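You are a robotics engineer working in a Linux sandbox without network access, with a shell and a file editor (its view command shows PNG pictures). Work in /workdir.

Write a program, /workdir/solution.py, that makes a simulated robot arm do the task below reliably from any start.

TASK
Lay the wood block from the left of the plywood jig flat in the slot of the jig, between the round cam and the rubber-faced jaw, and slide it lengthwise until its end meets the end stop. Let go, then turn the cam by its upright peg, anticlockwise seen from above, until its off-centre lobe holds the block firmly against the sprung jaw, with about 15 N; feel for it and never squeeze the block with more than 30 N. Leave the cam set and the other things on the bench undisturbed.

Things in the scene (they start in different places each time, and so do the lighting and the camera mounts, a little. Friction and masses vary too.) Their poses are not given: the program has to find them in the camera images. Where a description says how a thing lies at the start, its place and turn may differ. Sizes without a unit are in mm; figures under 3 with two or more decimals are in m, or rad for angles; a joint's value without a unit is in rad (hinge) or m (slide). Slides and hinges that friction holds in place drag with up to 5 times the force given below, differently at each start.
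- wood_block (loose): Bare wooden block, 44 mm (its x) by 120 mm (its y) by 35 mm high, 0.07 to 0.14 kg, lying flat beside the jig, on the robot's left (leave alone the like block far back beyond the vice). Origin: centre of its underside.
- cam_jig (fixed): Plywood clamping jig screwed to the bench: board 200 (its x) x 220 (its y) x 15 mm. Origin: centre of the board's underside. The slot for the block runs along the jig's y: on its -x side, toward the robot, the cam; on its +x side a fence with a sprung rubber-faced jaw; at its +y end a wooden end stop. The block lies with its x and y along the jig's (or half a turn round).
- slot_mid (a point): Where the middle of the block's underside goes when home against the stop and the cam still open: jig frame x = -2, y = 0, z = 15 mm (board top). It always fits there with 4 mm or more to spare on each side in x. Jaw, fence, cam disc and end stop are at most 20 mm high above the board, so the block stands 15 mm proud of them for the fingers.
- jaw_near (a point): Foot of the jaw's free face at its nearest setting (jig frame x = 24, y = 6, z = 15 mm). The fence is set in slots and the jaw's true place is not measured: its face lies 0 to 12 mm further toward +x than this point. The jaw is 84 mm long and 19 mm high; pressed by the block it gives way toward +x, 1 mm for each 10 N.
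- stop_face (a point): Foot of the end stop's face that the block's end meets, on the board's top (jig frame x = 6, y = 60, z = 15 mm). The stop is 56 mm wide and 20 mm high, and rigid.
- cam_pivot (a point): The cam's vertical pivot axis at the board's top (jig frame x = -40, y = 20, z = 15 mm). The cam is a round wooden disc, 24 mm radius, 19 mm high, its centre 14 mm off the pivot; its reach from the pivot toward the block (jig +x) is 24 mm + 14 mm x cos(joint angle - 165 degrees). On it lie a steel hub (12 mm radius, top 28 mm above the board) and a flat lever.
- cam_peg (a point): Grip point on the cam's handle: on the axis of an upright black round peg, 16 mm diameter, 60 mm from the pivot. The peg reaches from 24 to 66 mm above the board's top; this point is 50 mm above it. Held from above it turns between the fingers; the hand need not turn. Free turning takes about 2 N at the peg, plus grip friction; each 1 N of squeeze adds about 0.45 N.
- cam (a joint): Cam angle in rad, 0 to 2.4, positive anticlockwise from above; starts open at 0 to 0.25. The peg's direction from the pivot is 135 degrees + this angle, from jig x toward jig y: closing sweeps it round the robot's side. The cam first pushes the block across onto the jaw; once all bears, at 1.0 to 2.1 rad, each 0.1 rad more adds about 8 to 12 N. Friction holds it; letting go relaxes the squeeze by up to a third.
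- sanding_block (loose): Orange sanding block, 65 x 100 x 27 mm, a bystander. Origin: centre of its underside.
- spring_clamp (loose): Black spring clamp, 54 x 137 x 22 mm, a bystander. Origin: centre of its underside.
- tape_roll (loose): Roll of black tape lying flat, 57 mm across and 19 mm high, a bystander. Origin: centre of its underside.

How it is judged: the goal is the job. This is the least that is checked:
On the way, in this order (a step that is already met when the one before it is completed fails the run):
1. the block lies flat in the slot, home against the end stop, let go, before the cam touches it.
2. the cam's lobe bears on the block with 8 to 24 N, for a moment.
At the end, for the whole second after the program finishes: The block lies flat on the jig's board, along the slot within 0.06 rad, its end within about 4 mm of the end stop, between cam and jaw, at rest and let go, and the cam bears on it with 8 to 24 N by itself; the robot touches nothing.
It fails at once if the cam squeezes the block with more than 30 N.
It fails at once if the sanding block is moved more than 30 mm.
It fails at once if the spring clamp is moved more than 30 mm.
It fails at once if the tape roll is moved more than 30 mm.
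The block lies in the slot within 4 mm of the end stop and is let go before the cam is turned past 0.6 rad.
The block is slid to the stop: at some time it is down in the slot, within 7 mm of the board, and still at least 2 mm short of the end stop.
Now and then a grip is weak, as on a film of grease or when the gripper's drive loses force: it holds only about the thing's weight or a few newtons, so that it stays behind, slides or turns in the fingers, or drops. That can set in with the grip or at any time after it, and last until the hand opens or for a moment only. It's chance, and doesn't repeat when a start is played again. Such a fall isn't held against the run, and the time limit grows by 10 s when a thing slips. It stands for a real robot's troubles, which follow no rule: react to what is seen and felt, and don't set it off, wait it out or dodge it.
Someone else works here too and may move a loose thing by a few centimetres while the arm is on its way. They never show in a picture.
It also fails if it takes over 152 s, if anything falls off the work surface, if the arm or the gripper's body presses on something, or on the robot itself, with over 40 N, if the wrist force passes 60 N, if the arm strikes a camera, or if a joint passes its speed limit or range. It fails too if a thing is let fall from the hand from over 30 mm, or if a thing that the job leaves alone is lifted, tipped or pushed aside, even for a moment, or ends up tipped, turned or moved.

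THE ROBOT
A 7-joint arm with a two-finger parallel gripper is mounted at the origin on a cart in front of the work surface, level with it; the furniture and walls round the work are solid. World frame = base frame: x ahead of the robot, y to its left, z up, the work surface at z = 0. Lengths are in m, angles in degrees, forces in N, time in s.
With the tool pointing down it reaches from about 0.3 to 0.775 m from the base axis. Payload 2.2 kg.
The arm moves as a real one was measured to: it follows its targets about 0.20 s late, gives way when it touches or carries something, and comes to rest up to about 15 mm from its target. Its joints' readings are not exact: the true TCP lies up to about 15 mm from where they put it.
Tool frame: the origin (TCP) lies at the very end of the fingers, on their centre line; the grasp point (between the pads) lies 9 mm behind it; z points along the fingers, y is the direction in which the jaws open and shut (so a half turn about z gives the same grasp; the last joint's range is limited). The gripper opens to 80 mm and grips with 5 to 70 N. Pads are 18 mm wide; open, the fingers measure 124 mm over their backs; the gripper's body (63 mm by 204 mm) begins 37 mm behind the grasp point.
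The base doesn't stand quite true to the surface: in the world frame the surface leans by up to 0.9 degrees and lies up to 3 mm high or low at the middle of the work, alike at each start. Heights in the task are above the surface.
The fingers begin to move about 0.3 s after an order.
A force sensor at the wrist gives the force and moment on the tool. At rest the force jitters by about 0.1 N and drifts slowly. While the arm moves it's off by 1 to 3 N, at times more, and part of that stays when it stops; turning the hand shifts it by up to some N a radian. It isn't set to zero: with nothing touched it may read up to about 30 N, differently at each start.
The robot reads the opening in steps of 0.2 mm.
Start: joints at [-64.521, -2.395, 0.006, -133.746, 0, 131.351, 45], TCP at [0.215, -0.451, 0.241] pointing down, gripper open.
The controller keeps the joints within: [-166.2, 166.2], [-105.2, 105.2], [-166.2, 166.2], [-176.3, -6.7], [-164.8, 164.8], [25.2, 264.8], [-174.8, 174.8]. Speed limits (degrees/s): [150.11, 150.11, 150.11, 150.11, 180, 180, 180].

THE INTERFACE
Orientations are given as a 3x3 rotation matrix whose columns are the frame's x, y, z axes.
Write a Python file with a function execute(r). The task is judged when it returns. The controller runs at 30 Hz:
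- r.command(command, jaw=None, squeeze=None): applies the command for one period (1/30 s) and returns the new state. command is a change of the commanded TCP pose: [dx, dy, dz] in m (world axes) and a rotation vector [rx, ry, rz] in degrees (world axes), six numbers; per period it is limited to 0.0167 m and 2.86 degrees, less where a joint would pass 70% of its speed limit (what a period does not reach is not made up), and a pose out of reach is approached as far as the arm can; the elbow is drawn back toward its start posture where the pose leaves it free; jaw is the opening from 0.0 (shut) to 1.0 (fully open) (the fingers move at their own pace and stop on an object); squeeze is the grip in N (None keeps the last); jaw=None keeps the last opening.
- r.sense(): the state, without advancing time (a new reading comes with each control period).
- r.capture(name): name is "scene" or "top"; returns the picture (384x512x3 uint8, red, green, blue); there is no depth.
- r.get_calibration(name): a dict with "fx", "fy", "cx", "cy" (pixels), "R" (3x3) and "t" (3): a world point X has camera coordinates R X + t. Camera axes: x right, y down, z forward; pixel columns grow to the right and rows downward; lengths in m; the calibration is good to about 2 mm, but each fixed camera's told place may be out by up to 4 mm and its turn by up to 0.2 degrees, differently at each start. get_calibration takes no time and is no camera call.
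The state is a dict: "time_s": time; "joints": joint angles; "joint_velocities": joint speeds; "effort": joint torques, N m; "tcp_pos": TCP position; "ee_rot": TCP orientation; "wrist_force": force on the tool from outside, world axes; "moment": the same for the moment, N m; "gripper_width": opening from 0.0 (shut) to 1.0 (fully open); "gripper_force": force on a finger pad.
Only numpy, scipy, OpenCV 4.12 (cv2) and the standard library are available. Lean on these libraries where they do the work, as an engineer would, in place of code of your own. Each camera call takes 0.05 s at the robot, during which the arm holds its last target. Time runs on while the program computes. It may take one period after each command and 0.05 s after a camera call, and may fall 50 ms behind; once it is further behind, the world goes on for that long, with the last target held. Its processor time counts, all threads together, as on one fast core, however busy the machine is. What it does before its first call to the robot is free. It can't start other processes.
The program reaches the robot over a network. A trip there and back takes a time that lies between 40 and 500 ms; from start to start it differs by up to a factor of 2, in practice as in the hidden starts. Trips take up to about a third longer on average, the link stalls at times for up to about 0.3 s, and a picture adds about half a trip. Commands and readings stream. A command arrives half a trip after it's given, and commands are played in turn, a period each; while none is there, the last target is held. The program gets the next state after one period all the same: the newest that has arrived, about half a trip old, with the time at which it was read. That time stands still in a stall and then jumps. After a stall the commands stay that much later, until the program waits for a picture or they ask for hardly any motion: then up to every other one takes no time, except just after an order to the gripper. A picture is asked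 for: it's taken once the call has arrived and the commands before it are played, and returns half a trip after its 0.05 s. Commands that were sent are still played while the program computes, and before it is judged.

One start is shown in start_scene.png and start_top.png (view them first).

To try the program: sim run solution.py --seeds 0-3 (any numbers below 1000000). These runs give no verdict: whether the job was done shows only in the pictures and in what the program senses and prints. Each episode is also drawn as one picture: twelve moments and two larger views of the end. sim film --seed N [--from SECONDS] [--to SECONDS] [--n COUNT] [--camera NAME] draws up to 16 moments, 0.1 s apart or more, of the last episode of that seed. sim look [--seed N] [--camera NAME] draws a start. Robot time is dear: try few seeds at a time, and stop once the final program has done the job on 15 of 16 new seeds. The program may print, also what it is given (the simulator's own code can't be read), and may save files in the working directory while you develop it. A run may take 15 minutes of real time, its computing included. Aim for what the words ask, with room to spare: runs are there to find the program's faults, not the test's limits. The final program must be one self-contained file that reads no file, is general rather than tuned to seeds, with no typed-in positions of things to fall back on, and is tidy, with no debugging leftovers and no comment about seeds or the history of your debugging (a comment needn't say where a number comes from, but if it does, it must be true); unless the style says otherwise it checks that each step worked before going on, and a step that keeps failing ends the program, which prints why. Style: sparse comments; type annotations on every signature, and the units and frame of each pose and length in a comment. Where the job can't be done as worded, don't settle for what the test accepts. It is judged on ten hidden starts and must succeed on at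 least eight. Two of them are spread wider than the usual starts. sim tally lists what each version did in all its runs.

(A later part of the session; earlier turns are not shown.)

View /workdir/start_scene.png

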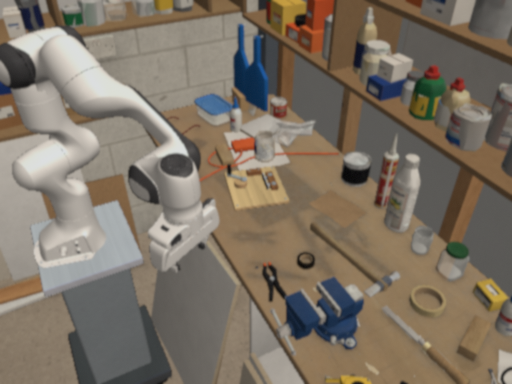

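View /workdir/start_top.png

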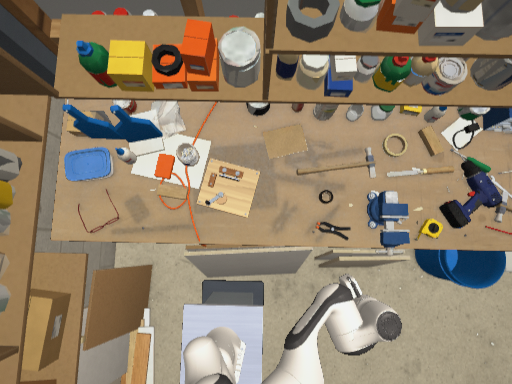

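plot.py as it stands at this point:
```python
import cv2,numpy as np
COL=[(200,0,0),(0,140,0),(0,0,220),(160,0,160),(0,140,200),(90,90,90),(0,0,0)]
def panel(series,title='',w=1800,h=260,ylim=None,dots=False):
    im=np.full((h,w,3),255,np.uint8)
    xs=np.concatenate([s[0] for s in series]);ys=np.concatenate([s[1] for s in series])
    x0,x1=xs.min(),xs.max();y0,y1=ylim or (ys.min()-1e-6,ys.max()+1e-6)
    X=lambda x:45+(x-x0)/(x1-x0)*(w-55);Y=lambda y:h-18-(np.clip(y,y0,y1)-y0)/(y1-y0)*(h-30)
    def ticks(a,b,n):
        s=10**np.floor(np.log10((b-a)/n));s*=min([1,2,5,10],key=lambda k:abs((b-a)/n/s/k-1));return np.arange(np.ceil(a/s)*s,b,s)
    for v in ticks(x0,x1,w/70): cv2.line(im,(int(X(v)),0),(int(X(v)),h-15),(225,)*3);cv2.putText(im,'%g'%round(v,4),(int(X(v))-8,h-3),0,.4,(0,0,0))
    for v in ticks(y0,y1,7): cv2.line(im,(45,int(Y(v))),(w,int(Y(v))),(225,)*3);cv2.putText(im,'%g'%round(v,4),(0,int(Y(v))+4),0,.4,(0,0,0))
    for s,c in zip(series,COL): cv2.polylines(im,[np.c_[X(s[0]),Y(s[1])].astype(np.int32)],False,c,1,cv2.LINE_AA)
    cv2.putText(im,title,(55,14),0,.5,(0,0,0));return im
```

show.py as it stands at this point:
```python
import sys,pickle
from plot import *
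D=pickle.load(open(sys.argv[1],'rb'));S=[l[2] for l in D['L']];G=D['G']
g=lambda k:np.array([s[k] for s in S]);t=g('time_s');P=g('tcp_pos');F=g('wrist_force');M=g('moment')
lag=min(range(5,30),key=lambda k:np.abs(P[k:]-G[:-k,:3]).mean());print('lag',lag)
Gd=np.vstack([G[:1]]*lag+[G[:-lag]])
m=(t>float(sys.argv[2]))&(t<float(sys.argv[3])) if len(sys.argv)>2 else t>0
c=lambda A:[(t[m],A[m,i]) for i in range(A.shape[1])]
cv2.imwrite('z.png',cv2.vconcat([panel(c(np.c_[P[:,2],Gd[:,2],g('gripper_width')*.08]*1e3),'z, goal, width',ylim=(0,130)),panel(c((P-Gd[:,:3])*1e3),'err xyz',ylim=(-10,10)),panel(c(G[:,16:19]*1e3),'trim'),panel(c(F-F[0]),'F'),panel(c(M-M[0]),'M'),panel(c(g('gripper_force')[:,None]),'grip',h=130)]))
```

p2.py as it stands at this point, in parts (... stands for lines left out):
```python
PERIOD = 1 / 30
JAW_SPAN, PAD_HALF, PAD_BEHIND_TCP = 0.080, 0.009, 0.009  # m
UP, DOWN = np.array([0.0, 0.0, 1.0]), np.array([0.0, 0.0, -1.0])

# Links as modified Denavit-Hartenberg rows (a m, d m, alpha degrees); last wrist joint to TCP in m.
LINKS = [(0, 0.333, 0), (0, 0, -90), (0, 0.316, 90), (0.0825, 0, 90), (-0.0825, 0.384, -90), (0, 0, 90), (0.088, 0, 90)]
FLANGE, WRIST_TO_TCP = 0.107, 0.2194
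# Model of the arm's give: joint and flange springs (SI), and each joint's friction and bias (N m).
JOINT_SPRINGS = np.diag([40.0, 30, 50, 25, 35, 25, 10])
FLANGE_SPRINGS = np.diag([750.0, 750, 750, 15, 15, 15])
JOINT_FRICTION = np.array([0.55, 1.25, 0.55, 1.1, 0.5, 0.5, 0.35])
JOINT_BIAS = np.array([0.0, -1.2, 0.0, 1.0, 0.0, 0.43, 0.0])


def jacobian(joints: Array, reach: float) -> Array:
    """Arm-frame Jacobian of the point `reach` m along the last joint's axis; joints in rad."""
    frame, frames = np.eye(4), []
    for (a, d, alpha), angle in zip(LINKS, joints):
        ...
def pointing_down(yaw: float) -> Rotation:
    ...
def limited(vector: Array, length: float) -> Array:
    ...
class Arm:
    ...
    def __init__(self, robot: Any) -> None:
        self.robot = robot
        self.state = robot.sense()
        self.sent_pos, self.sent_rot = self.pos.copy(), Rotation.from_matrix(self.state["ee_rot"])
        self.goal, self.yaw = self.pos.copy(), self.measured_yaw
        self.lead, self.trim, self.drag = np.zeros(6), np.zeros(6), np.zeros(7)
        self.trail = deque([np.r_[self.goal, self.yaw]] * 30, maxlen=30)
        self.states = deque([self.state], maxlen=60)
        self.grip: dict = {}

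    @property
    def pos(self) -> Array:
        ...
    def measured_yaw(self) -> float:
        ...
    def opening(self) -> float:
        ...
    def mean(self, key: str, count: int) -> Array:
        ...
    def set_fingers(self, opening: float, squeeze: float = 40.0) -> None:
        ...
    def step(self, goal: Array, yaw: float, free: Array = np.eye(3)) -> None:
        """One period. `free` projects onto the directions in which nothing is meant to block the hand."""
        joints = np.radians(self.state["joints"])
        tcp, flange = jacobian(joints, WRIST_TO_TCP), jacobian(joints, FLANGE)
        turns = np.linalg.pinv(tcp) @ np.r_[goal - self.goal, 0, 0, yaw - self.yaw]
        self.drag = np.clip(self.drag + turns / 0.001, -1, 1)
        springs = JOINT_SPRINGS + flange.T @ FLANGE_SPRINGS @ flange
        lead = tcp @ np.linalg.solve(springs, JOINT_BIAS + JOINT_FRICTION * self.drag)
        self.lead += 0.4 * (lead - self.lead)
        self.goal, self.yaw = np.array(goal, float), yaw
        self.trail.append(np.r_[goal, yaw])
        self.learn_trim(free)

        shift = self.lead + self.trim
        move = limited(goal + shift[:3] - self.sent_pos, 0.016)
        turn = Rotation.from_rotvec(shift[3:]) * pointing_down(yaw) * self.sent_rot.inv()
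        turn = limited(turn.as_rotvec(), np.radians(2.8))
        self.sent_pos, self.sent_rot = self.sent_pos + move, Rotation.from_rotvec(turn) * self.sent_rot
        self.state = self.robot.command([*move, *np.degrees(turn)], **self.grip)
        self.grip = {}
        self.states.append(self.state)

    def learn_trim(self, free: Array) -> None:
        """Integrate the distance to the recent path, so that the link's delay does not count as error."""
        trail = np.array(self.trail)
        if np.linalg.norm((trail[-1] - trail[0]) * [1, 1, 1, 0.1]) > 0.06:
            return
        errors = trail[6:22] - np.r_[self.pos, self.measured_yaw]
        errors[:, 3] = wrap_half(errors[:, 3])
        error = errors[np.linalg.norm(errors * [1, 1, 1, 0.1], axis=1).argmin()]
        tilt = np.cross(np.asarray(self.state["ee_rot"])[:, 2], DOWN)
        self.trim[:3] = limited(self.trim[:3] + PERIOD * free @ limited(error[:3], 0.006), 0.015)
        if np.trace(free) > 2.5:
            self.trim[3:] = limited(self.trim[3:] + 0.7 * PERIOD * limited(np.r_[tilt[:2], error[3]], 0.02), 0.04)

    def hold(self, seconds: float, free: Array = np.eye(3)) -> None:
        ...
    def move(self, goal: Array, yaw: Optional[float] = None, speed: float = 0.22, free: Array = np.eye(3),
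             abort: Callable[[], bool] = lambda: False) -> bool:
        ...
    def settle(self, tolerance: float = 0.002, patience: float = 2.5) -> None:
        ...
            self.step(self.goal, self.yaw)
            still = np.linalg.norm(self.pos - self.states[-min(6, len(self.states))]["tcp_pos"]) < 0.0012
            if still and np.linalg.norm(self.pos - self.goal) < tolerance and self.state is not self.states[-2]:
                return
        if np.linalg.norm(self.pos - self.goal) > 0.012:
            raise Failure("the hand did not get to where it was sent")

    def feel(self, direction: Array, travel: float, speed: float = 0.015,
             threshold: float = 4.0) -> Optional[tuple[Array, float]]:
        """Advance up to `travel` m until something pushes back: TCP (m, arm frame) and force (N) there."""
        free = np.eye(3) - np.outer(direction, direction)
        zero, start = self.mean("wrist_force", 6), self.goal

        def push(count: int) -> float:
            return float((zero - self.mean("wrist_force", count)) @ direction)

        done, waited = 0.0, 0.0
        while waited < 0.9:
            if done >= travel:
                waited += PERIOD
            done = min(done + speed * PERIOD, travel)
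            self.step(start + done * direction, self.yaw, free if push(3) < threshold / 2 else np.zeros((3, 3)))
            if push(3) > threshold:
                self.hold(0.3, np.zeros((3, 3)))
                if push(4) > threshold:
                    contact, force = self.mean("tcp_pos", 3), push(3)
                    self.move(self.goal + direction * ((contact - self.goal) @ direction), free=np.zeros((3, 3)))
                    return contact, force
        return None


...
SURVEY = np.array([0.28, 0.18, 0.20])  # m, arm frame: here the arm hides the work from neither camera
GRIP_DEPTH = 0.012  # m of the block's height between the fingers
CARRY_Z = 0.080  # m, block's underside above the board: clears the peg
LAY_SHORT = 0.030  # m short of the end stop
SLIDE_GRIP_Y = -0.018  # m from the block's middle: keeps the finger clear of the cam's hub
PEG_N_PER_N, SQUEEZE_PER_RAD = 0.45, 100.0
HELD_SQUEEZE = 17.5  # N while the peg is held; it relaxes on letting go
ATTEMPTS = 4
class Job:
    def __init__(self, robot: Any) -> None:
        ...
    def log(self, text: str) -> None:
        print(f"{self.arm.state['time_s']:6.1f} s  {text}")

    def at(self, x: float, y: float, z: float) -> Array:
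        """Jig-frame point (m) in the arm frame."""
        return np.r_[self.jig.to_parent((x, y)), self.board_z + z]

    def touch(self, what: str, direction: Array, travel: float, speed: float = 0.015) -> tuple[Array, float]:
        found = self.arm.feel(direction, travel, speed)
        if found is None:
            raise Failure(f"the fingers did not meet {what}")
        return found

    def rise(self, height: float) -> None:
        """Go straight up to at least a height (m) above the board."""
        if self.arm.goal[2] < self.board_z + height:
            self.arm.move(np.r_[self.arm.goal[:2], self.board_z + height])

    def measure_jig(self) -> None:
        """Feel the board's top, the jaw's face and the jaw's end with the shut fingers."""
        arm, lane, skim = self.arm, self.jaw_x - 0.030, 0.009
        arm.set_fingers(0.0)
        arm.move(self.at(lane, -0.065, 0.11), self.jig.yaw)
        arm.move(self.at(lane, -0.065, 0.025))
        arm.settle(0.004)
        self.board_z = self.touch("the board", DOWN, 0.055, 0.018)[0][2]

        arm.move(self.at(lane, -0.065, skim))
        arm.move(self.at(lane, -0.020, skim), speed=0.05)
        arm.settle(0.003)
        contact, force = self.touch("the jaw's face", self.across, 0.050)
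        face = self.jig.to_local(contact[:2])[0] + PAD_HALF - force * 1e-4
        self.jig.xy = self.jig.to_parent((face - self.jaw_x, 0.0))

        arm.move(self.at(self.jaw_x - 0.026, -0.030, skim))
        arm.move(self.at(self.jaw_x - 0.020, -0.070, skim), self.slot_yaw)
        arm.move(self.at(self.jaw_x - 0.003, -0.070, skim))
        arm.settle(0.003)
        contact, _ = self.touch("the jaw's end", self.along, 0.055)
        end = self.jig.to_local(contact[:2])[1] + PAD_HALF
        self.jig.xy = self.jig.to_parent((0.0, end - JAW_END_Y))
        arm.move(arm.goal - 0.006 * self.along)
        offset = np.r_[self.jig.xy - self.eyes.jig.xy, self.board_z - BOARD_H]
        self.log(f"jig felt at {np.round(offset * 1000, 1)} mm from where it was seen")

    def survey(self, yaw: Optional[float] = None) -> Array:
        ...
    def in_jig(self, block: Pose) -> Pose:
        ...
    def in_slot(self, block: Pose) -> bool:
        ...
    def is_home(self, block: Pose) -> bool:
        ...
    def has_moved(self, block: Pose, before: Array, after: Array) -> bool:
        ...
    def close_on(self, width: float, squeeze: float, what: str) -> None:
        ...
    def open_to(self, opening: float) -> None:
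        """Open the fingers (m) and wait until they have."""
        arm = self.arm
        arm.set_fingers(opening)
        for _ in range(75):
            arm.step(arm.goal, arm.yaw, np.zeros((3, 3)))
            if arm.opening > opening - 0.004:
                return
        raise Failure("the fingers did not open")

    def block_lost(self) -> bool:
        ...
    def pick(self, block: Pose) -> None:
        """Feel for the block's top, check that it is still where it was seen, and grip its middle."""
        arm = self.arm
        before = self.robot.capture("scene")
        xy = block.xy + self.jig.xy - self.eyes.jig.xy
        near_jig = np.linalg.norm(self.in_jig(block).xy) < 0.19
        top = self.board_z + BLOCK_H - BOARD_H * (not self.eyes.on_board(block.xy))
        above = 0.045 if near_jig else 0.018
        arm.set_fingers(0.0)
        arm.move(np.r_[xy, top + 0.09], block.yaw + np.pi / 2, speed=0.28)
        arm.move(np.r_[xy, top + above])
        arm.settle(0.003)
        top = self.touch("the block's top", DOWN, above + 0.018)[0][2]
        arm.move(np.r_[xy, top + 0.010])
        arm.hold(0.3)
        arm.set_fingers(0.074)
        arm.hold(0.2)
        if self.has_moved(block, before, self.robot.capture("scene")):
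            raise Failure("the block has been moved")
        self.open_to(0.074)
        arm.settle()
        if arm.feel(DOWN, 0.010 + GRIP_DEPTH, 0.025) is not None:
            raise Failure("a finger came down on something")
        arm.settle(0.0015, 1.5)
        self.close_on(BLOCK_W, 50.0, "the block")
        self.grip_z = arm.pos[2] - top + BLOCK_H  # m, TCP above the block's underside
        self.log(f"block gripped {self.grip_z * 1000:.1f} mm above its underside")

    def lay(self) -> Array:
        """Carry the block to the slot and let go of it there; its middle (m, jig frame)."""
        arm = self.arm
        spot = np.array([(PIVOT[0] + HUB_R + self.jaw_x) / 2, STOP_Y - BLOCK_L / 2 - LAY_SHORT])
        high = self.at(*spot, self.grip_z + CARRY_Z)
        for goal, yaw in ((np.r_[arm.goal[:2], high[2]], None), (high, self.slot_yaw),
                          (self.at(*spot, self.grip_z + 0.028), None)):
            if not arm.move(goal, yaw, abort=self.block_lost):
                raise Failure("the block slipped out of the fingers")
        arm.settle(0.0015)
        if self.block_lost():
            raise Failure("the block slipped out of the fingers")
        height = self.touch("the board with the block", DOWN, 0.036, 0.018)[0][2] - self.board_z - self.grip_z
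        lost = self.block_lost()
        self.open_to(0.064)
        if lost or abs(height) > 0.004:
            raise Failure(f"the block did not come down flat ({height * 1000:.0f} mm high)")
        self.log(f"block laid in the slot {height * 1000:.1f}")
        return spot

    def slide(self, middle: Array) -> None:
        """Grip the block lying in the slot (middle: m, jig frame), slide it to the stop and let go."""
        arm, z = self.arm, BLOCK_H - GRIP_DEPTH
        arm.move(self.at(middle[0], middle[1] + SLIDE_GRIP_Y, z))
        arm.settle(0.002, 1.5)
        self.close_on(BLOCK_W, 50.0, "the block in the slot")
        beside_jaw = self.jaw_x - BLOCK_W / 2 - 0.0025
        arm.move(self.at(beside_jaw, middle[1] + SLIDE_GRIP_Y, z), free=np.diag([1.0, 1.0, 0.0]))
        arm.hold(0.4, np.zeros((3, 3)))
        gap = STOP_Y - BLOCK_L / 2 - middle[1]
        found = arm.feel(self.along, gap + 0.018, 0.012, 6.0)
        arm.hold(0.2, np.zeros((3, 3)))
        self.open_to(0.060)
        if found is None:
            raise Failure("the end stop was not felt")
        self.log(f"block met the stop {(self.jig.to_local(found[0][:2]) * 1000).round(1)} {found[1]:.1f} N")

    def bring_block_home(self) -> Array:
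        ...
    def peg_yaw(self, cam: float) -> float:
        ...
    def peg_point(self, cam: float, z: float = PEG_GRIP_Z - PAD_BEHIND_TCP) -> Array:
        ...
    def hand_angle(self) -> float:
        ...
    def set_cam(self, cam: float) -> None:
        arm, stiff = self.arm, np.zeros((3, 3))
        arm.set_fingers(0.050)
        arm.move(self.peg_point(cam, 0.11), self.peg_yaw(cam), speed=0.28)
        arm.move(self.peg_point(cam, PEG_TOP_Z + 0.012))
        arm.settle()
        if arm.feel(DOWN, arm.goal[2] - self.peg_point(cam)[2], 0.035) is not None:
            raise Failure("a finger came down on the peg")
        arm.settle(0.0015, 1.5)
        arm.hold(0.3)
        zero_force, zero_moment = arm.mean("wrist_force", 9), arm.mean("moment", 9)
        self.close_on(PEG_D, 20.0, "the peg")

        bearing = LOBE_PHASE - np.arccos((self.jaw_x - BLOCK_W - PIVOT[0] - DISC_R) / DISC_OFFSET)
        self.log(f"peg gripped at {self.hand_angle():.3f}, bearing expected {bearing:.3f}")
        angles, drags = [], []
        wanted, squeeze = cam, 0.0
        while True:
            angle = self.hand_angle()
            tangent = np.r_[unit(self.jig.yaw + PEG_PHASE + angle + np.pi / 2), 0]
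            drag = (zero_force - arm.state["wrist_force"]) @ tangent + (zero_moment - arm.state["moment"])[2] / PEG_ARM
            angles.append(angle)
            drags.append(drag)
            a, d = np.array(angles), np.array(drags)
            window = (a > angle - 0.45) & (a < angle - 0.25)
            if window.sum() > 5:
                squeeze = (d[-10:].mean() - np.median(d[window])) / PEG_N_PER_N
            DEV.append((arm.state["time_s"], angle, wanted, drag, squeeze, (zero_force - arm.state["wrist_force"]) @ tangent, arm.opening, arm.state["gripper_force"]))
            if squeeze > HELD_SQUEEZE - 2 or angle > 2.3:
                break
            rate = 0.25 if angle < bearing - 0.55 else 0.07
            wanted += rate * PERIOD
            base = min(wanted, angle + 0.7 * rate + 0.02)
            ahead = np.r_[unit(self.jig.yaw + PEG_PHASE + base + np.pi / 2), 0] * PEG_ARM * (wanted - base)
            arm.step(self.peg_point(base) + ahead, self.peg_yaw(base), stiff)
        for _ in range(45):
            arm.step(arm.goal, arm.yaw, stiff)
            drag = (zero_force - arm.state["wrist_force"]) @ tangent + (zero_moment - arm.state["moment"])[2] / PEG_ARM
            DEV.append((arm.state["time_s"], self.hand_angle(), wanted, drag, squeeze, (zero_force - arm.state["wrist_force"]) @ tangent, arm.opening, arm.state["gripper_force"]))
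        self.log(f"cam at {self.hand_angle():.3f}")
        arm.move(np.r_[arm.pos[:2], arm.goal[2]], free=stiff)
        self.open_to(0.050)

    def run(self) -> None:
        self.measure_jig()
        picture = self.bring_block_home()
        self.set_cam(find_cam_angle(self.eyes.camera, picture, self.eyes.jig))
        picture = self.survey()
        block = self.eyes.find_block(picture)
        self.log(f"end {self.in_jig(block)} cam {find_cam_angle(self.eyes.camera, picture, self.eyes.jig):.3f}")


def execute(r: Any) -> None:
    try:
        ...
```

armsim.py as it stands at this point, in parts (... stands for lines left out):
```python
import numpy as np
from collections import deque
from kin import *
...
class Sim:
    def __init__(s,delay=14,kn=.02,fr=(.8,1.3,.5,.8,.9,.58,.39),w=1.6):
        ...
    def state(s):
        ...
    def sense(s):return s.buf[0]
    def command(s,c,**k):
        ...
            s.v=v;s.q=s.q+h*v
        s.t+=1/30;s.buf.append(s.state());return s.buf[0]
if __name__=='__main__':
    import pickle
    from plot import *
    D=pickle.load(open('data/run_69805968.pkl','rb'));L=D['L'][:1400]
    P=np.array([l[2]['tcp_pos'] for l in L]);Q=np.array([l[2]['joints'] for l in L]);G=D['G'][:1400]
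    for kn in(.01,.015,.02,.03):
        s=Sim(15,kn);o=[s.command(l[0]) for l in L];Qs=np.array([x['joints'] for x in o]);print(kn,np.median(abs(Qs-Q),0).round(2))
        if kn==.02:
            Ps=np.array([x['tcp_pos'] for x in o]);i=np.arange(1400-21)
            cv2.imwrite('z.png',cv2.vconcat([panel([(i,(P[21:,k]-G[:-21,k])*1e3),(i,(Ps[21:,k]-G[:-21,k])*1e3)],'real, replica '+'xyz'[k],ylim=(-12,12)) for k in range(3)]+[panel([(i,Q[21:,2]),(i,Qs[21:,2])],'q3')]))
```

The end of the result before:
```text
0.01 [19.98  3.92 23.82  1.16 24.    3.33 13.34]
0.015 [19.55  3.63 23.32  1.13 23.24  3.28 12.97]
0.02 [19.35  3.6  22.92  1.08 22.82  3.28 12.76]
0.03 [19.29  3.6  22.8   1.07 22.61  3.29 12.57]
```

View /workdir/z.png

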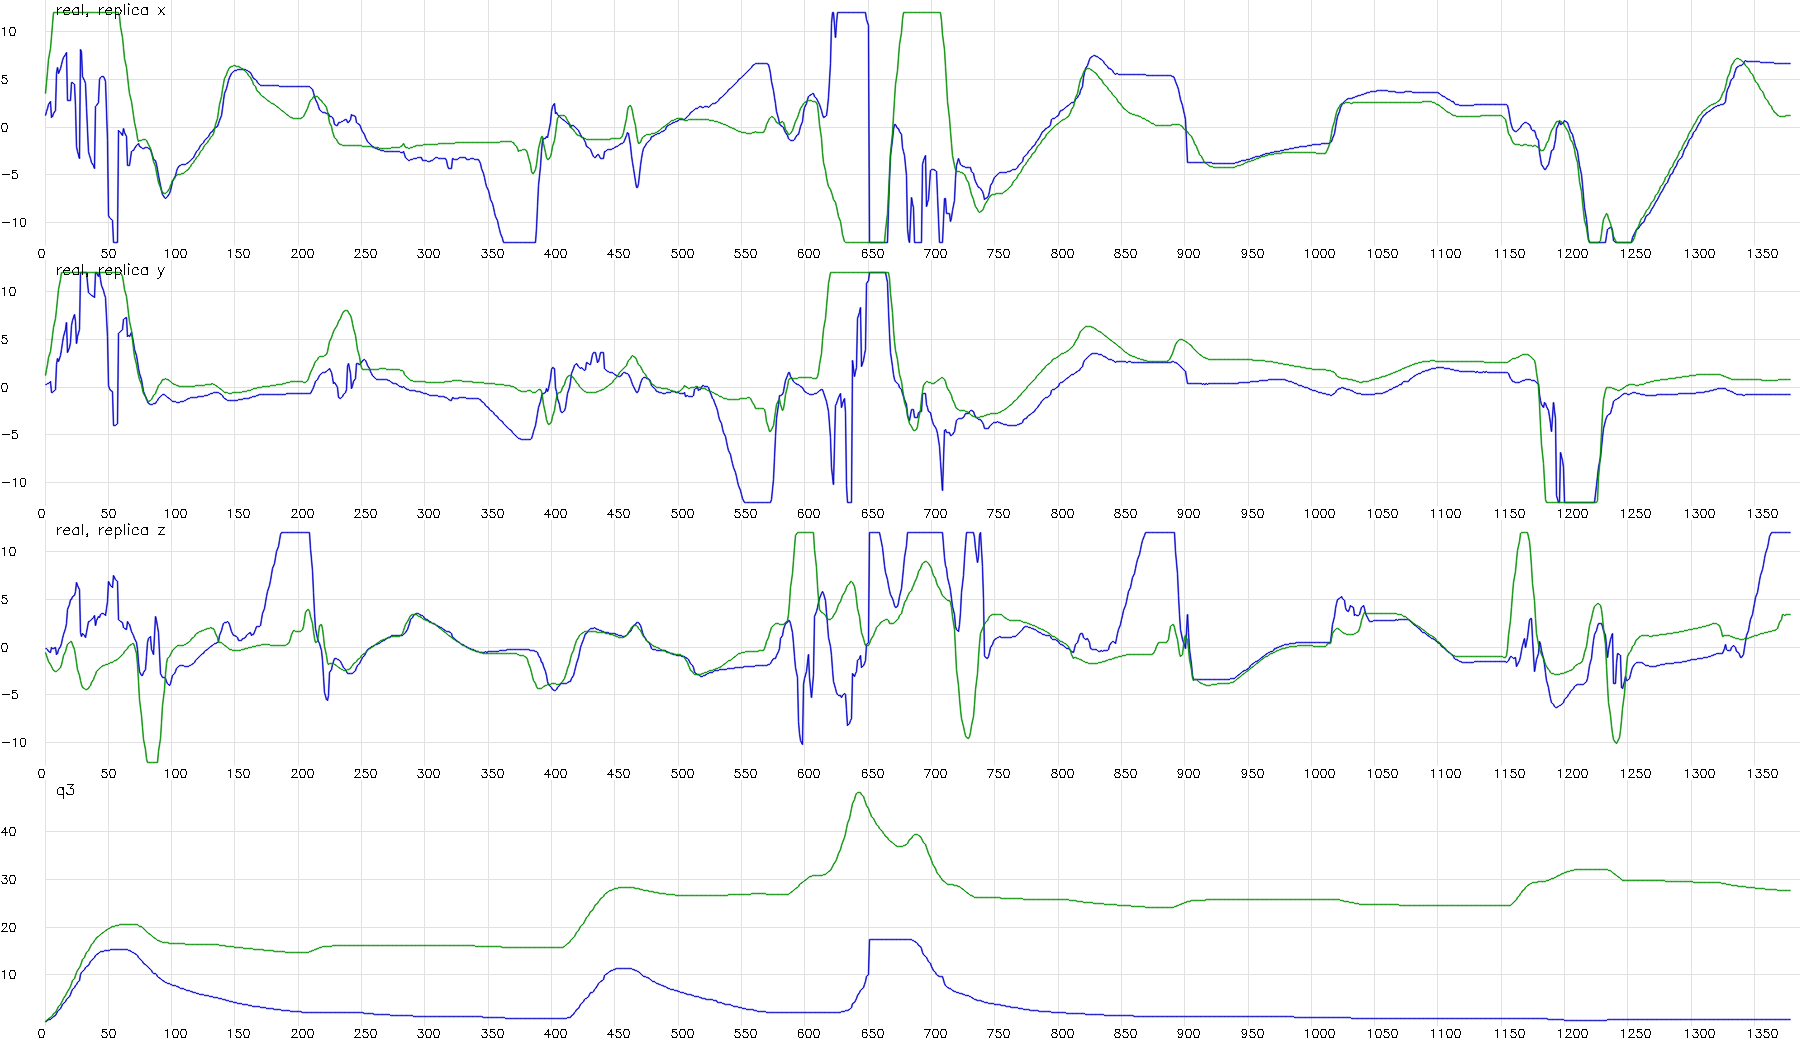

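```bash
cd /workdir; sed -i 's/@(Q0-s.qc)/@((Q0-s.qc)*np.eye(7)[2])/; s/for kn in(.01,.015,.02,.03)/for kn in(.02,.035,.05,.07)/; s/kn=.02,fr/kn=.04,fr/; s/Sim(15,kn)/Sim(16,kn)/' armsim.py; OMP_NUM_THREADS=1 python3 armsim.py
python3 - <<'E'
s=open('p2.py').read()
s=s.replace("np.diag([750.0, 750, 750, 15, 15, 15])","np.diag([400.0, 400, 400, 15, 15, 15])")
s=s.replace("np.array([0.55, 1.25, 0.55, 1.1, 0.5, 0.5, 0.35])","np.array([0.8, 1.3, 0.5, 0.8, 0.9, 0.58, 0.39])")
s=s.replace("JOINT_BIAS = np.array([0.0, -1.2, 0.0, 1.0, 0.0, 0.43, 0.0])","SAG, ELBOW_RETURN = 1.6, 0.04\nPAR = dict(c=.9, w=.001, fb=3., ki=.3, kr=.3, a=.4, ns=1.)")
a=s.index("        turns = np.linalg.pinv(tcp)");b=s.index("        shift = self.lead + self.trim")
s=s[:a]+'''        inverse = np.linalg.pinv(tcp)
        turns = inverse @ np.r_[goal - self.goal, 0, 0, yaw - self.yaw]
        turns -= PAR['ns'] * ELBOW_RETURN * joints[2] * (np.eye(7) - inverse @ tcp)[:, 2]
        self.goal, self.yaw = np.array(goal, float), yaw
        self.trail.append(np.r_[goal, yaw])
        error = self.path_error(free)
        turns += PAR['fb'] * PERIOD * inverse @ error
        self.drag = np.clip(self.drag + turns / PAR['w'], -1, 1)
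        self.trim += PERIOD * np.r_[PAR['ki'] * error[:3], PAR['kr'] * error[3:]]
        self.trim = np.clip(self.trim, -TRIM_LIMIT, TRIM_LIMIT)
        springs = JOINT_SPRINGS + flange.T @ FLANGE_SPRINGS @ flange
        lead = tcp @ np.linalg.solve(springs, (SAG + self.load) * tcp[2] + PAR['c'] * JOINT_FRICTION * self.drag)
        self.lead += PAR['a'] * (lead - self.lead)

'''+s[b:]
a=s.index("    def learn_trim");b=s.index("    def hold(")
s=s[:a]+'''    def path_error(self, free: Array) -> Array:
        """Way (m, rad; arm frame) back to the recent path, so that the link's delay does not count."""
        trail = np.array(self.trail)
        if not free.any() or np.linalg.norm((trail[-1] - trail[0]) * [1, 1, 1, 0.1]) > 0.05:
            return np.zeros(6)
        errors = trail[4:20] - np.r_[self.pos, self.measured_yaw]
        errors[:, 3] = wrap_half(errors[:, 3])
        error = errors[np.linalg.norm(errors * [1, 1, 1, 0.1], axis=1).argmin()]
        tilt = np.cross(np.asarray(self.state["ee_rot"])[:, 2], DOWN)
        return np.r_[free @ limited(error[:3], 0.006), limited(np.r_[tilt[:2], error[3]], 0.02)]

'''+s[b:]
s=s.replace("        self.grip: dict = {}\n","        self.grip: dict = {}\n        self.load = 0.0  # N carried\n")
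s=s.replace("SAG, ELBOW","TRIM_LIMIT = np.array([0.012] * 3 + [0.03] * 3)\nSAG, ELBOW")
open('p2.py','w').write(s)
E
cat > tune.py <<'E'
import sys;from multiprocessing import Pool
exec(open('p1.py').read()+open('p2.py').read())
from armsim import Sim
def one(a):
    par,seed=a;PAR.update(dict(c=.9,w=.001,fb=3.,ki=.3,kr=.3,a=.4,ns=1.));PAR.update(par);rg=np.random.default_rng(seed)
    s=Sim(int(rg.integers(9,19)),.04,np.array((.8,1.3,.5,.8,.9,.58,.39))*rg.uniform(.85,1.15,7),1.6+rg.uniform(-.5,.5));A=Arm(s)
    j=Pose(np.array([rg.uniform(.53,.68),rg.uniform(-.15,0)]),rg.uniform(-.3,.3));b=np.array([rg.uniform(.46,.63),rg.uniform(.22,.38)]);out=[];T=[]
    def line(d,n,v):
        st=A.goal.copy();fr=np.eye(3)-np.outer(d,d);e=[]
        for k in range(n):
            A.step(st+d*v*k/30,A.yaw,fr);e.append(np.linalg.norm(fr@(s.buf[-1]['tcp_pos']-st)))
        out.append(max(e[10:])*1e3)
    def se():
        t=s.t;A.settle(.0015,2.5);T.append(s.t-t);out.append(np.linalg.norm(s.buf[-1]['tcp_pos']-A.goal)*1e3)
    try:
        A.move(np.r_[j.xy,.12],j.yaw);A.move(np.r_[j.xy,.04]);se();line(DOWN,50,.018);A.move(A.goal+.009*UP);A.move(A.goal+np.r_[j.to_parent((0,.045))-j.xy,0],speed=.05);se();line(np.r_[unit(j.yaw),0],50,.015)
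        A.move(np.r_[b,.12],1.6);A.move(np.r_[b,.055]);se();line(DOWN,40,.018);A.move(A.goal+.01*UP);se();line(DOWN,27,.025);se()
        A.move(np.r_[b,.12]);A.move(np.r_[j.xy,.12],1.57+j.yaw);A.move(np.r_[j.xy,.075]);se();line(DOWN,60,.018)
        al=np.r_[unit(j.yaw+1.57),0];A.move(A.goal-.018*al);se();line(al,70,.012)
    except Failure: return [12]*13,9
    return out,np.mean(T)
if __name__=='__main__':
  np.set_printoptions(precision=1,suppress=True,linewidth=200)
  with Pool(4) as p:
    for par in eval(sys.argv[1]):
        r=p.map(one,[(par,k) for k in range(8)]);o=np.array([x[0] for x in r]);print(par,o.mean(0),'mean %.2f max %.1f T %.2f'%(o.mean(),o.max(),np.mean([x[1] for x in r])),flush=True)
E
export OMP_NUM_THREADS=1; time python3 tune.py "[{},dict(fb=0,ki=0,kr=0),dict(fb=0),dict(fb=1),dict(fb=8),dict(ki=0,kr=0),dict(ki=.6,kr=.6),dict(c=.75),dict(c=1),dict(w=.003),dict(ns=0)]"
```

```text
0.02 [2.04 0.3  2.48 0.22 2.33 0.36 1.61]
0.035 [0.42 0.24 0.44 0.2  0.37 0.25 0.45]
0.05 [0.49 0.23 0.47 0.2  0.27 0.22 0.32]
0.07 [1.2  0.22 1.1  0.2  1.57 0.22 0.92]
{} [1.1 0.9 1.  1.  1.2 1.1 1.3 1.9 0.8 1.3 1.3 0.9 1.4] mean 1.17 max 2.5 T 1.41
{'fb': 0, 'ki': 0, 'kr': 0} [6.  2.8 1.2 1.  4.2 2.9 1.  1.2 1.1 4.  3.4 1.1 1. ] mean 2.37 max 6.7 T 1.66
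{'fb': 0} [3.8 3.2 1.7 1.1 2.6 2.4 1.6 1.  1.1 2.9 2.6 2.  1.9] mean 2.14 max 4.3 T 2.21
{'fb': 1} [1.2 0.5 1.  1.1 1.2 0.5 1.3 1.1 0.8 1.2 0.7 0.9 1.1] mean 0.97 max 2.3 T 1.46
{'fb': 8} [1.1 1.9 1.5 1.5 1.2 1.7 1.3 2.5 0.9 1.2 1.7 0.9 1.5] mean 1.46 max 3.2 T 1.53
{'ki': 0, 'kr': 0} [0.8 1.  1.1 1.  0.8 1.  1.2 1.2 1.  0.9 1.  0.9 1.2] mean 1.00 max 1.9 T 1.25
{'ki': 0.6, 'kr': 0.6} [2.  2.  0.9 1.2 1.5 1.4 1.1 1.8 0.8 1.7 1.4 0.9 1.4] mean 1.39 max 2.7 T 1.43
{'c': 0.75} [0.9 0.6 1.2 1.7 1.  1.1 1.8 2.2 1.2 1.3 1.4 1.1 1.6] mean 1.32 max 3.3 T 1.81
{'c': 1} [1.3 1.4 0.9 0.9 1.1 1.3 1.  1.  0.7 1.2 1.2 0.9 1.1] mean 1.07 max 2.4 T 1.23
{'w': 0.003} [1.1 0.7 1.  1.2 1.3 1.  1.3 1.6 0.7 1.4 1.7 1.  1.5] mean 1.19 max 2.9 T 1.39
{'ns': 0} [0.9 1.6 1.2 2.1 1.5 1.8 1.2 1.4 1.1 1.4 2.1 1.  1.2] mean 1.43 max 2.7 T 1.41

real	0m38.918s
user	2m30.794s
sys	0m0.115s
```

```bash
cd /workdir; python3 - <<'E'
s=open('p2.py').read()
def R(a,b,n=1):
    global s
    assert s.count(a)>=1,a
    s=s.replace(a,b)
R("SAG, ELBOW_RETURN = 1.6, 0.04\nPAR = dict(c=.9, w=.001, fb=3., ki=.3, kr=.3, a=.4, ns=1.)","SAG = 1.6  # N of the hand's weight that the controller does not carry\nELBOW_RETURN = 0.042  # share of the third joint's angle that the controller takes back each period")
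R("PAR['ns'] * ","");R("PAR['fb']","1.5");R("PAR['w']","0.001")
R("PERIOD * np.r_[PAR['ki'] * error[:3], PAR['kr'] * error[3:]]\n        self.trim = np.clip(self.trim, -TRIM_LIMIT, TRIM_LIMIT)","0.15 * PERIOD * error")
R("TRIM_LIMIT = np.array([0.012] * 3 + [0.03] * 3)\n","")
R("(SAG + self.load) * tcp[2] + PAR['c'] * JOINT_FRICTION","(SAG * UP + self.push) @ tcp[:3] + 0.95 * JOINT_FRICTION")
R("PAR['a']","0.4");R("self.load = 0.0  # N carried","self.push = np.zeros(3)  # N, arm frame: force the hand is to exert")
R("joint and flange springs (SI), and each joint's friction and bias (N m)","joint and flange springs (SI), and each joint's friction (N m)")
R('''        if arm.feel(DOWN, 0.010 + GRIP_DEPTH, 0.025) is not None:
            raise Failure("a finger came down on something")
        arm.settle(0.0015, 1.5)
''','''        self.sink(top - GRIP_DEPTH)
''')
R('''        if arm.feel(DOWN, arm.goal[2] - self.peg_point(cam)[2], 0.035) is not None:
            raise Failure("a finger came down on the peg")
        arm.settle(0.0015, 1.5)
''','''        self.sink(self.peg_point(cam)[2])
''')
R('''    def measure_jig(''','''    def sink(self, z: float) -> None:
        """Lower the open fingers round something to a height (m, arm frame)."""
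        arm = self.arm
        zero = arm.mean("wrist_force", 6)[2]
        clear = arm.move(np.r_[arm.goal[:2], z], speed=0.04, abort=lambda: arm.mean("wrist_force", 3)[2] > zero + 5)
        if clear:
            arm.settle(0.0015, 1.8)
        if not clear or arm.pos[2] > z + 0.004:
            raise Failure("a finger came down on something")

    def measure_jig(''')
R("self.grip_z + 0.028), None","self.grip_z + 0.036), None");R("DOWN, 0.036, 0.018","DOWN, 0.050, 0.025")
R("        high = self.at(*spot","        arm.push = 1.0 * UP\n        high = self.at(*spot")
R("        arm.set_fingers(opening)\n","        arm.set_fingers(opening)\n        arm.push = np.zeros(3)\n")
R("speed: float = 0.015","speed: float = 0.020");R("0.055, 0.018)","0.055, 0.022)")
R("gap + 0.018, 0.012, 6.0","gap + 0.025, 0.018, 6.0")
R("else 0.07\n","else 0.09\n")
R('''            ahead = np.r_[unit(self.jig.yaw + PEG_PHASE + base + np.pi / 2), 0] * PEG_ARM * (wanted - base)
            arm.step(self.peg_point(base) + ahead,''','''            arm.push = np.r_[unit(self.jig.yaw + PEG_PHASE + base + np.pi / 2), 0] * 30 * (wanted - base)
            arm.step(self.peg_point(base),''')
R("        arm.move(np.r_[arm.pos[:2], arm.goal[2]], free=stiff)\n","        arm.push = np.zeros(3)\n        arm.move(np.r_[arm.pos[:2], arm.goal[2]], free=stiff)\n")
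open('p2.py','w').write(s)
E
cat > showcam.py <<'E'
import sys,pickle
from plot import *
rows=[]
for f in sys.argv[1:]:
    d=pickle.load(open(f,'rb'))['DEV'];t,a=d[:,0],d[:,1]
    rows.append(cv2.hconcat([panel([(a,d[:,3]),(a,d[:,5]),(a,d[:,3]-d[:,5])],f+' drag, F, Mz/R vs angle',w=950,h=330),panel([(t,d[:,3]),(t,d[:,4]),(t,a*10),(t,d[:,6]*1e3),(t,d[:,7])],'drag squeeze angle*10 width grip',w=950,h=330)]))
cv2.imwrite('zc.png',cv2.vconcat(rows))
E
cat p1.py p2.py wrap.py > dev.py; sim run dev.py --seeds 1-2;  python3 show.py data/run_69805968.pkl; python3 showcam.py data/run_*.pkl
```

View /workdir/z.png

View /workdir/zc.png

```text
seed 1: ran (81.78 s, 0.77 s of it while the program computed)
  peaks (forces smoothed over 0.04 s; joint_speed as a share of its limit): {'wrist_N': 13.2, 'joint_speed': 0.57}
  printed:
       0.0 s  jig Pose(xy=array([ 0.64778917, -0.0949363 ]), yaw=np.float64(0.2681872313905733)) setting 0.0029 cam 0.089
      19.2 s  jig felt at [  8.9 -12.8   7.4] mm from where it was seen
      21.9 s  block seen at [ 80.6 347.1] mm in the jig frame -0.598 0.70
      30.6 s  moved? 216 0.00
      35.2 s  block gripped 23.2 mm above its underside
      43.4 s  block laid in the slot 1.4
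      51.2 s  block met the stop [  3.3 -24.2] 8.6 N
      54.6 s  block seen at [ 2.6 -0.9] mm in the jig frame 0.002 0.75
      62.7 s  peg gripped at 0.075, bearing expected 1.232
      75.5 s  cam at 1.314
      79.3 s  end Pose(xy=array([ 0.0044831 , -0.00090898]), yaw=np.float64(0.009768835091198191)) cam 1.310
    data/run_69805968.pkl
seed 2: ran (97.86 s, 0.91 s of it while the program computed)
  peaks (forces smoothed over 0.04 s; joint_speed as a share of its limit): {'wrist_N': 18.29, 'joint_speed': 0.53}; upsets: ['wood_block was moved 19 mm at 25.7 s']
  printed:
       0.0 s  jig Pose(xy=array([ 0.54762461, -0.08248493]), yaw=np.float64(-0.2500496903052396)) setting 0.0064 cam 0.141
      19.6 s  jig felt at [ 3.6 -8.1  4. ] mm from where it was seen
      22.1 s  block seen at [-69.4 424.9] mm in the jig frame -0.282 0.67
      30.6 s  moved? 217 0.52
      30.6 s  the block has been moved; looking again
      34.5 s  block seen at [-51.  420.7] mm in the jig frame -0.279 0.71
      43.5 s  moved? 222 0.00
      48.7 s  block gripped 23.2 mm above its underside
      58.3 s  block laid in the slot 1.0
      66.3 s  block met the stop [  6.4 -20.5] 8.9 N
      69.6 s  block seen at [ 4. -2.] mm in the jig frame 0.024 0.72
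      78.9 s  peg gripped at 0.125, bearing expected 1.481
      91.5 s  cam at 1.546
      95.2 s  end Pose(xy=array([ 0.00627208, -0.00148964]), yaw=np.float64(0.023926532976963344)) cam 1.575
    data/run_72484651.pkl
seed 1 drawn, picture: /workdir/pics/film_12_1.png
seed 2 drawn, picture: /workdir/pics/film_12_2.png
2 run
lag 21
```

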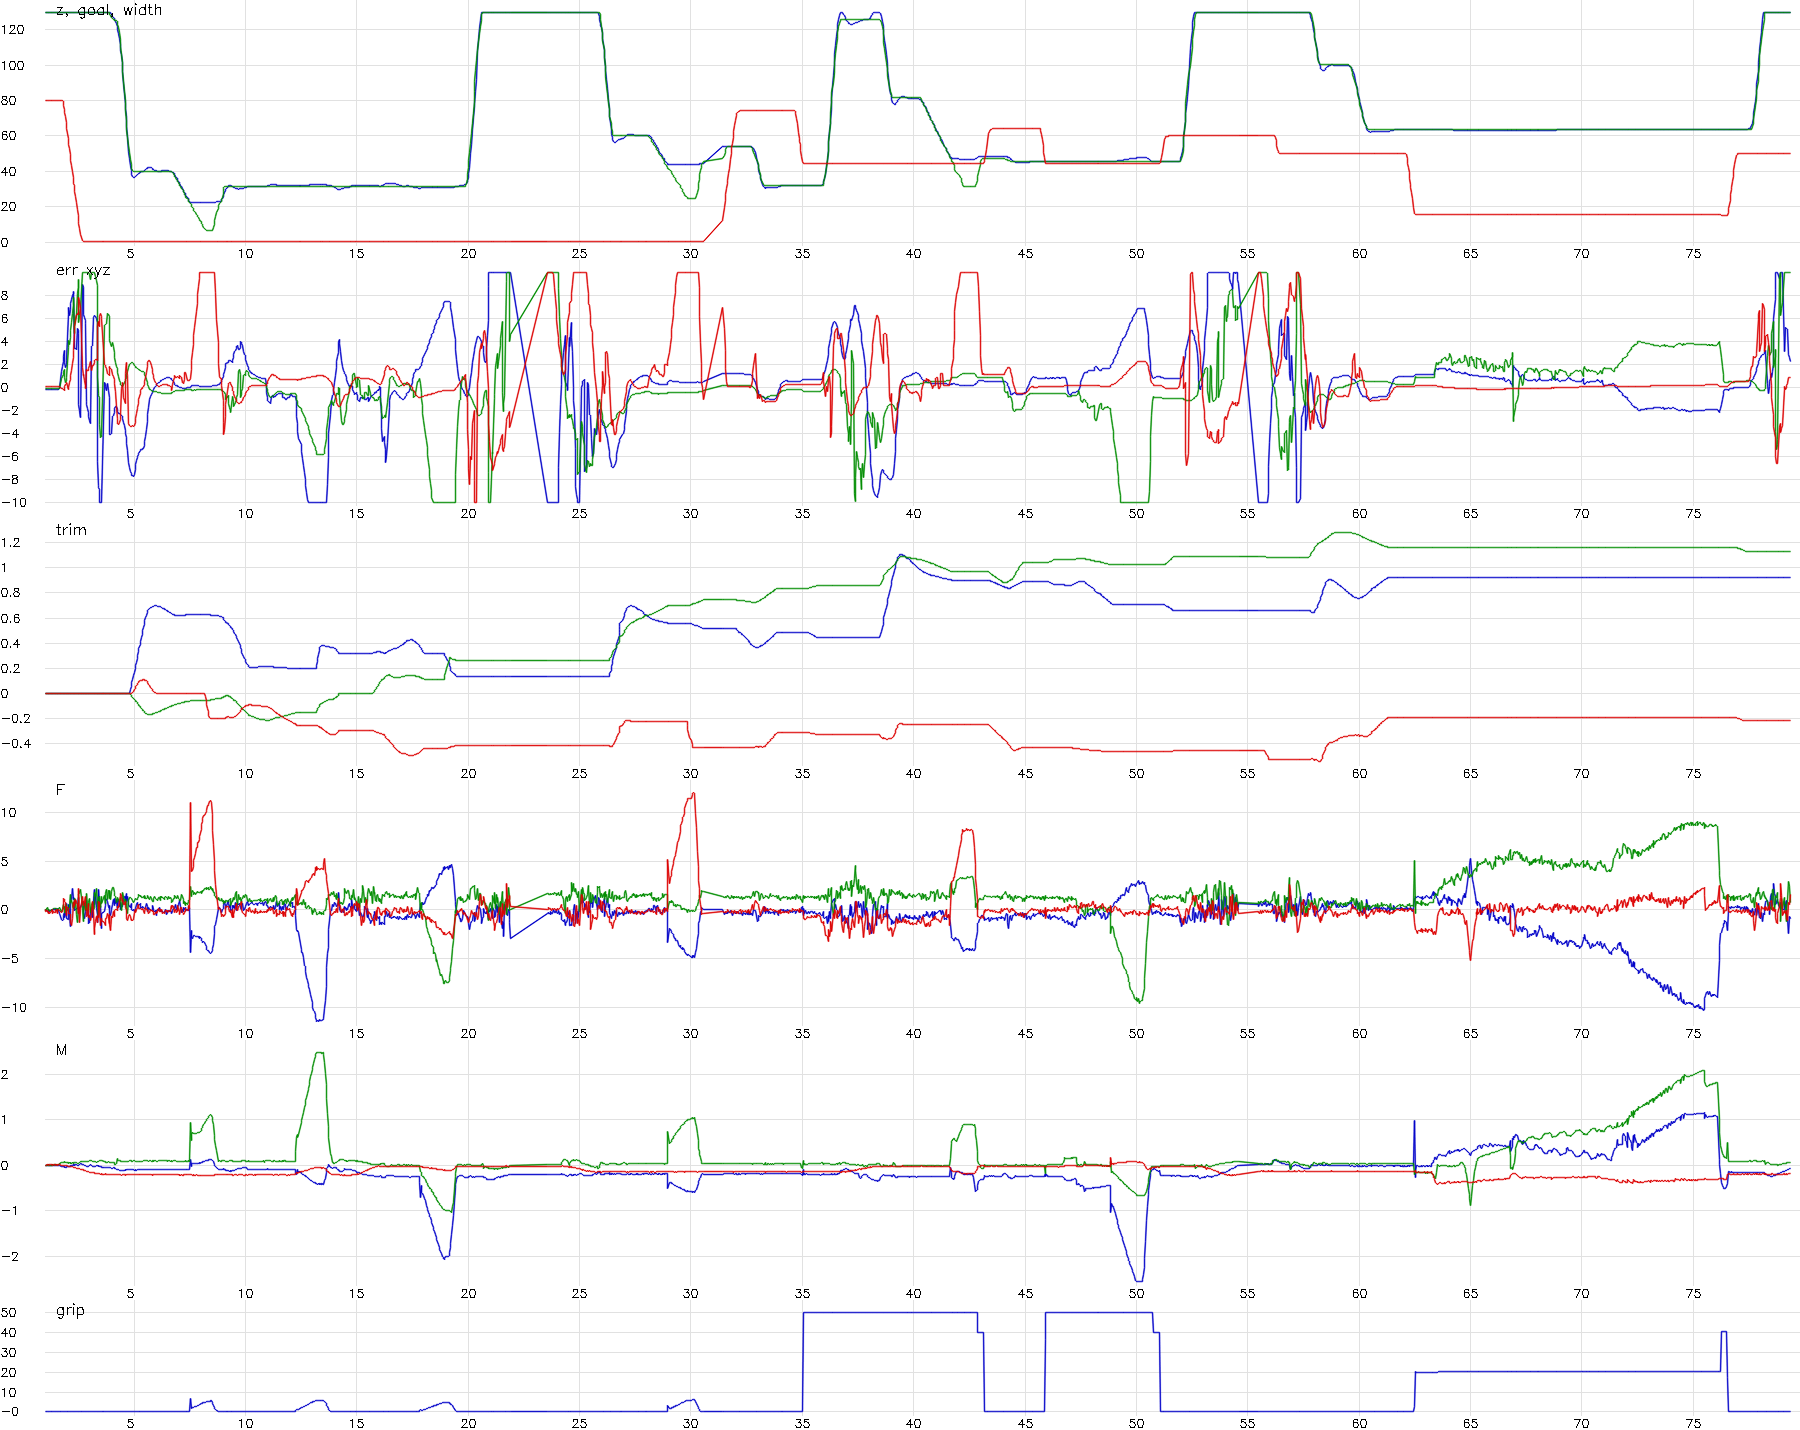

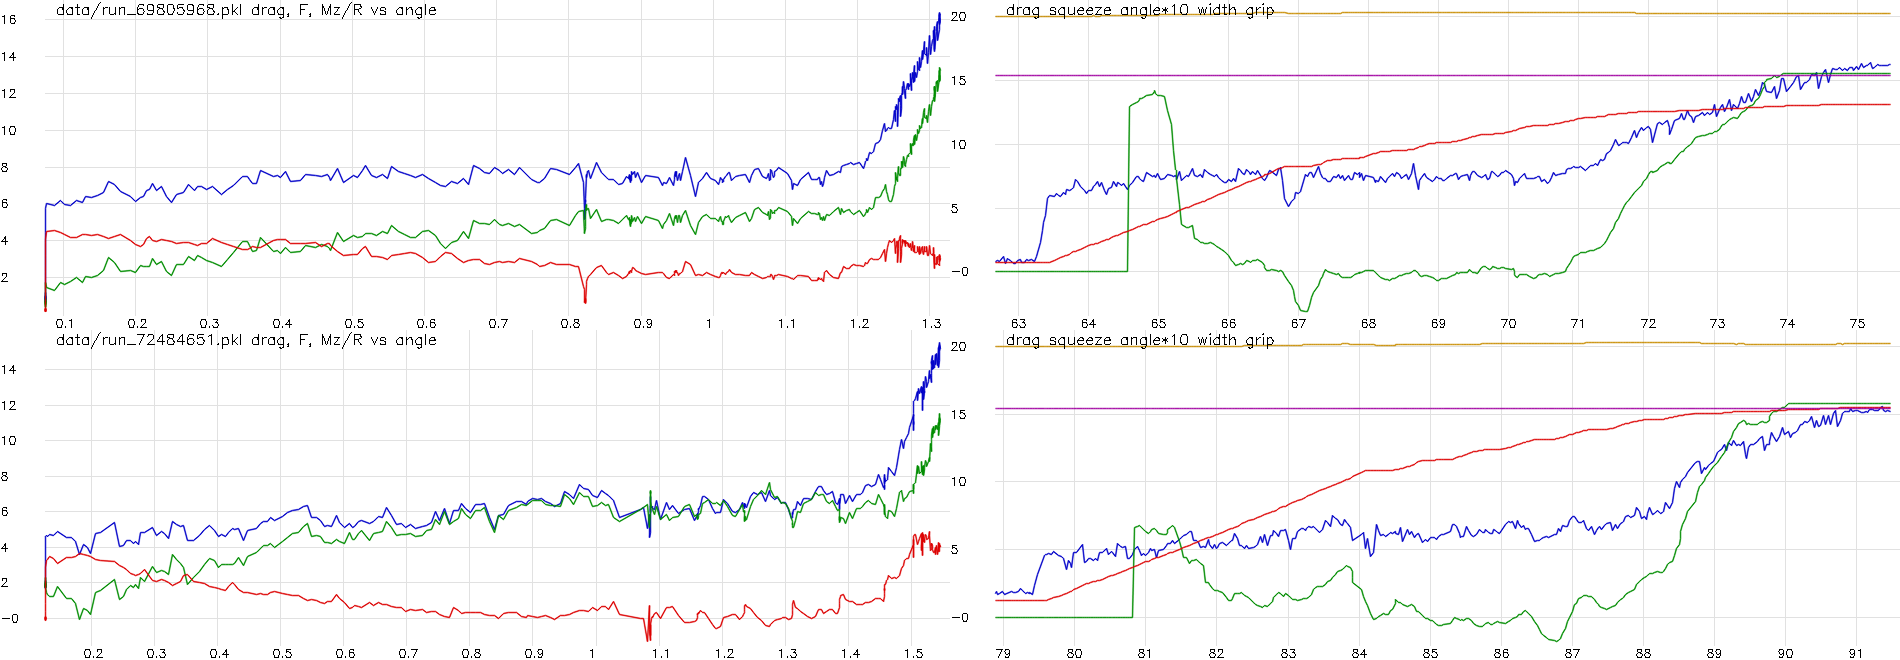

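```bash
cd /workdir; python3 - <<'E'
s=open('p2.py').read()
s=s.replace('''        self.log(f"cam at {self.hand_angle():.3f}")
''','''        self.log(f"cam at {self.hand_angle():.3f}")
        top=self.hand_angle()
        for sg in (-1,1):
          wanted=self.hand_angle()+arm.push@tangent/30
          while (self.hand_angle()>top-.3) if sg<0 else (self.hand_angle()<top-.005):
            angle=self.hand_angle();tangent = np.r_[unit(self.jig.yaw + PEG_PHASE + angle + np.pi / 2), 0]
            f=(zero_force - arm.state["wrist_force"]) @ tangent;drag=f+(zero_moment - arm.state["moment"])[2] / PEG_ARM
            DEV.append((arm.state["time_s"], angle, wanted, drag, 0,f, arm.opening, arm.state["gripper_force"]))
            if drag>d[-10:].mean()+1.0 and sg>0 and angle>top-.1: break
            wanted+=sg*(.07 if sg*drag>2 else .25)*PERIOD;base=np.clip(wanted,angle-.05,angle+.05)
            arm.push = tangent * 30 * (wanted - base);arm.step(self.peg_point(base), self.peg_yaw(base), stiff)
        for _ in range(40):
            arm.step(arm.goal, arm.yaw, stiff);f=(zero_force - arm.state["wrist_force"]) @ tangent
            DEV.append((arm.state["time_s"], self.hand_angle(), wanted, f+(zero_moment - arm.state["moment"])[2] / PEG_ARM, 0,f, arm.opening, arm.state["gripper_force"]))
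''')
s=s.replace('''        picture = self.survey()
        block = self.eyes.find_block(picture)
        self.log(f"end''','''        self.rise(.09);arm=self.arm;arm.set_fingers(0)
        arm.move(self.at(self.jaw_x+.0,-.0,.09),self.jig.yaw)
        arm.move(self.at(self.jaw_x-.062,-.005,.05));arm.move(self.at(self.jaw_x-.062,-.005,.029));arm.settle(.001)
        self.log(str(self.jig.to_local(arm.pos[:2])))
        c,f=self.touch("b",self.across,.03,.005);self.log(f"jaw gave {(self.jig.to_local(c[:2])[0]+PAD_HALF+BLOCK_W-self.jaw_x)*1e3:.2f} {f:.1f}")
        picture = self.survey()
        block = self.eyes.find_block(picture)
        self.log(f"end''')
s=s.replace("self.jaw_x-.062,-.005,.05","self.jaw_x-.062,-.016,.05").replace("self.jaw_x-.062,-.005,.029","self.jaw_x-.062,-.016,.026").replace("self.at(self.jaw_x+.0,-.0,.09)","self.at(self.jaw_x-.062,-.016,.09)")
open('p2x.py','w').write(s)
E
cat p1.py p2x.py wrap.py > dev2.py; sim run dev2.py --seeds 3; python3 showcam.py data/run_71123264.pkl
```

View /workdir/zc.png

```text
seed 3: ran (104.52 s, 0.9 s of it while the program computed)
  peaks (forces smoothed over 0.04 s; joint_speed as a share of its limit): {'wrist_N': 16.63, 'joint_speed': 0.54}; upsets: ['wood_block was moved 25 mm at 4.5 s']
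  printed:
       0.0 s  jig Pose(xy=array([ 0.57122131, -0.01741565]), yaw=np.float64(0.0495934567147429)) setting 0.0006 cam 0.111
      19.3 s  jig felt at [ 7.9 -2.6  5. ] mm from where it was seen
      21.8 s  block seen at [ 21.7 265.4] mm in the jig frame -0.430 0.71
      29.5 s  moved? 224 0.00
      33.3 s  block gripped 22.8 mm above its underside
      42.2 s  block laid in the slot 1.4
      49.8 s  block met the stop [  0.5 -21.2] 8.9 N
      53.1 s  block seen at [-1.6 -2.7] mm in the jig frame 0.032 0.66
      60.6 s  peg gripped at 0.100, bearing expected 1.063
      72.7 s  cam at 1.128
      95.4 s  [-0.0372617  -0.01660307]
      99.9 s  jaw gave 0.30 5.0
     102.2 s  end Pose(xy=array([-0.00038893, -0.00237839]), yaw=np.float64(0.028857134927128936)) cam 1.165
    data/run_71123264.pkl
seed 3 drawn, picture: /workdir/pics/film_13_3.png
1 run
```

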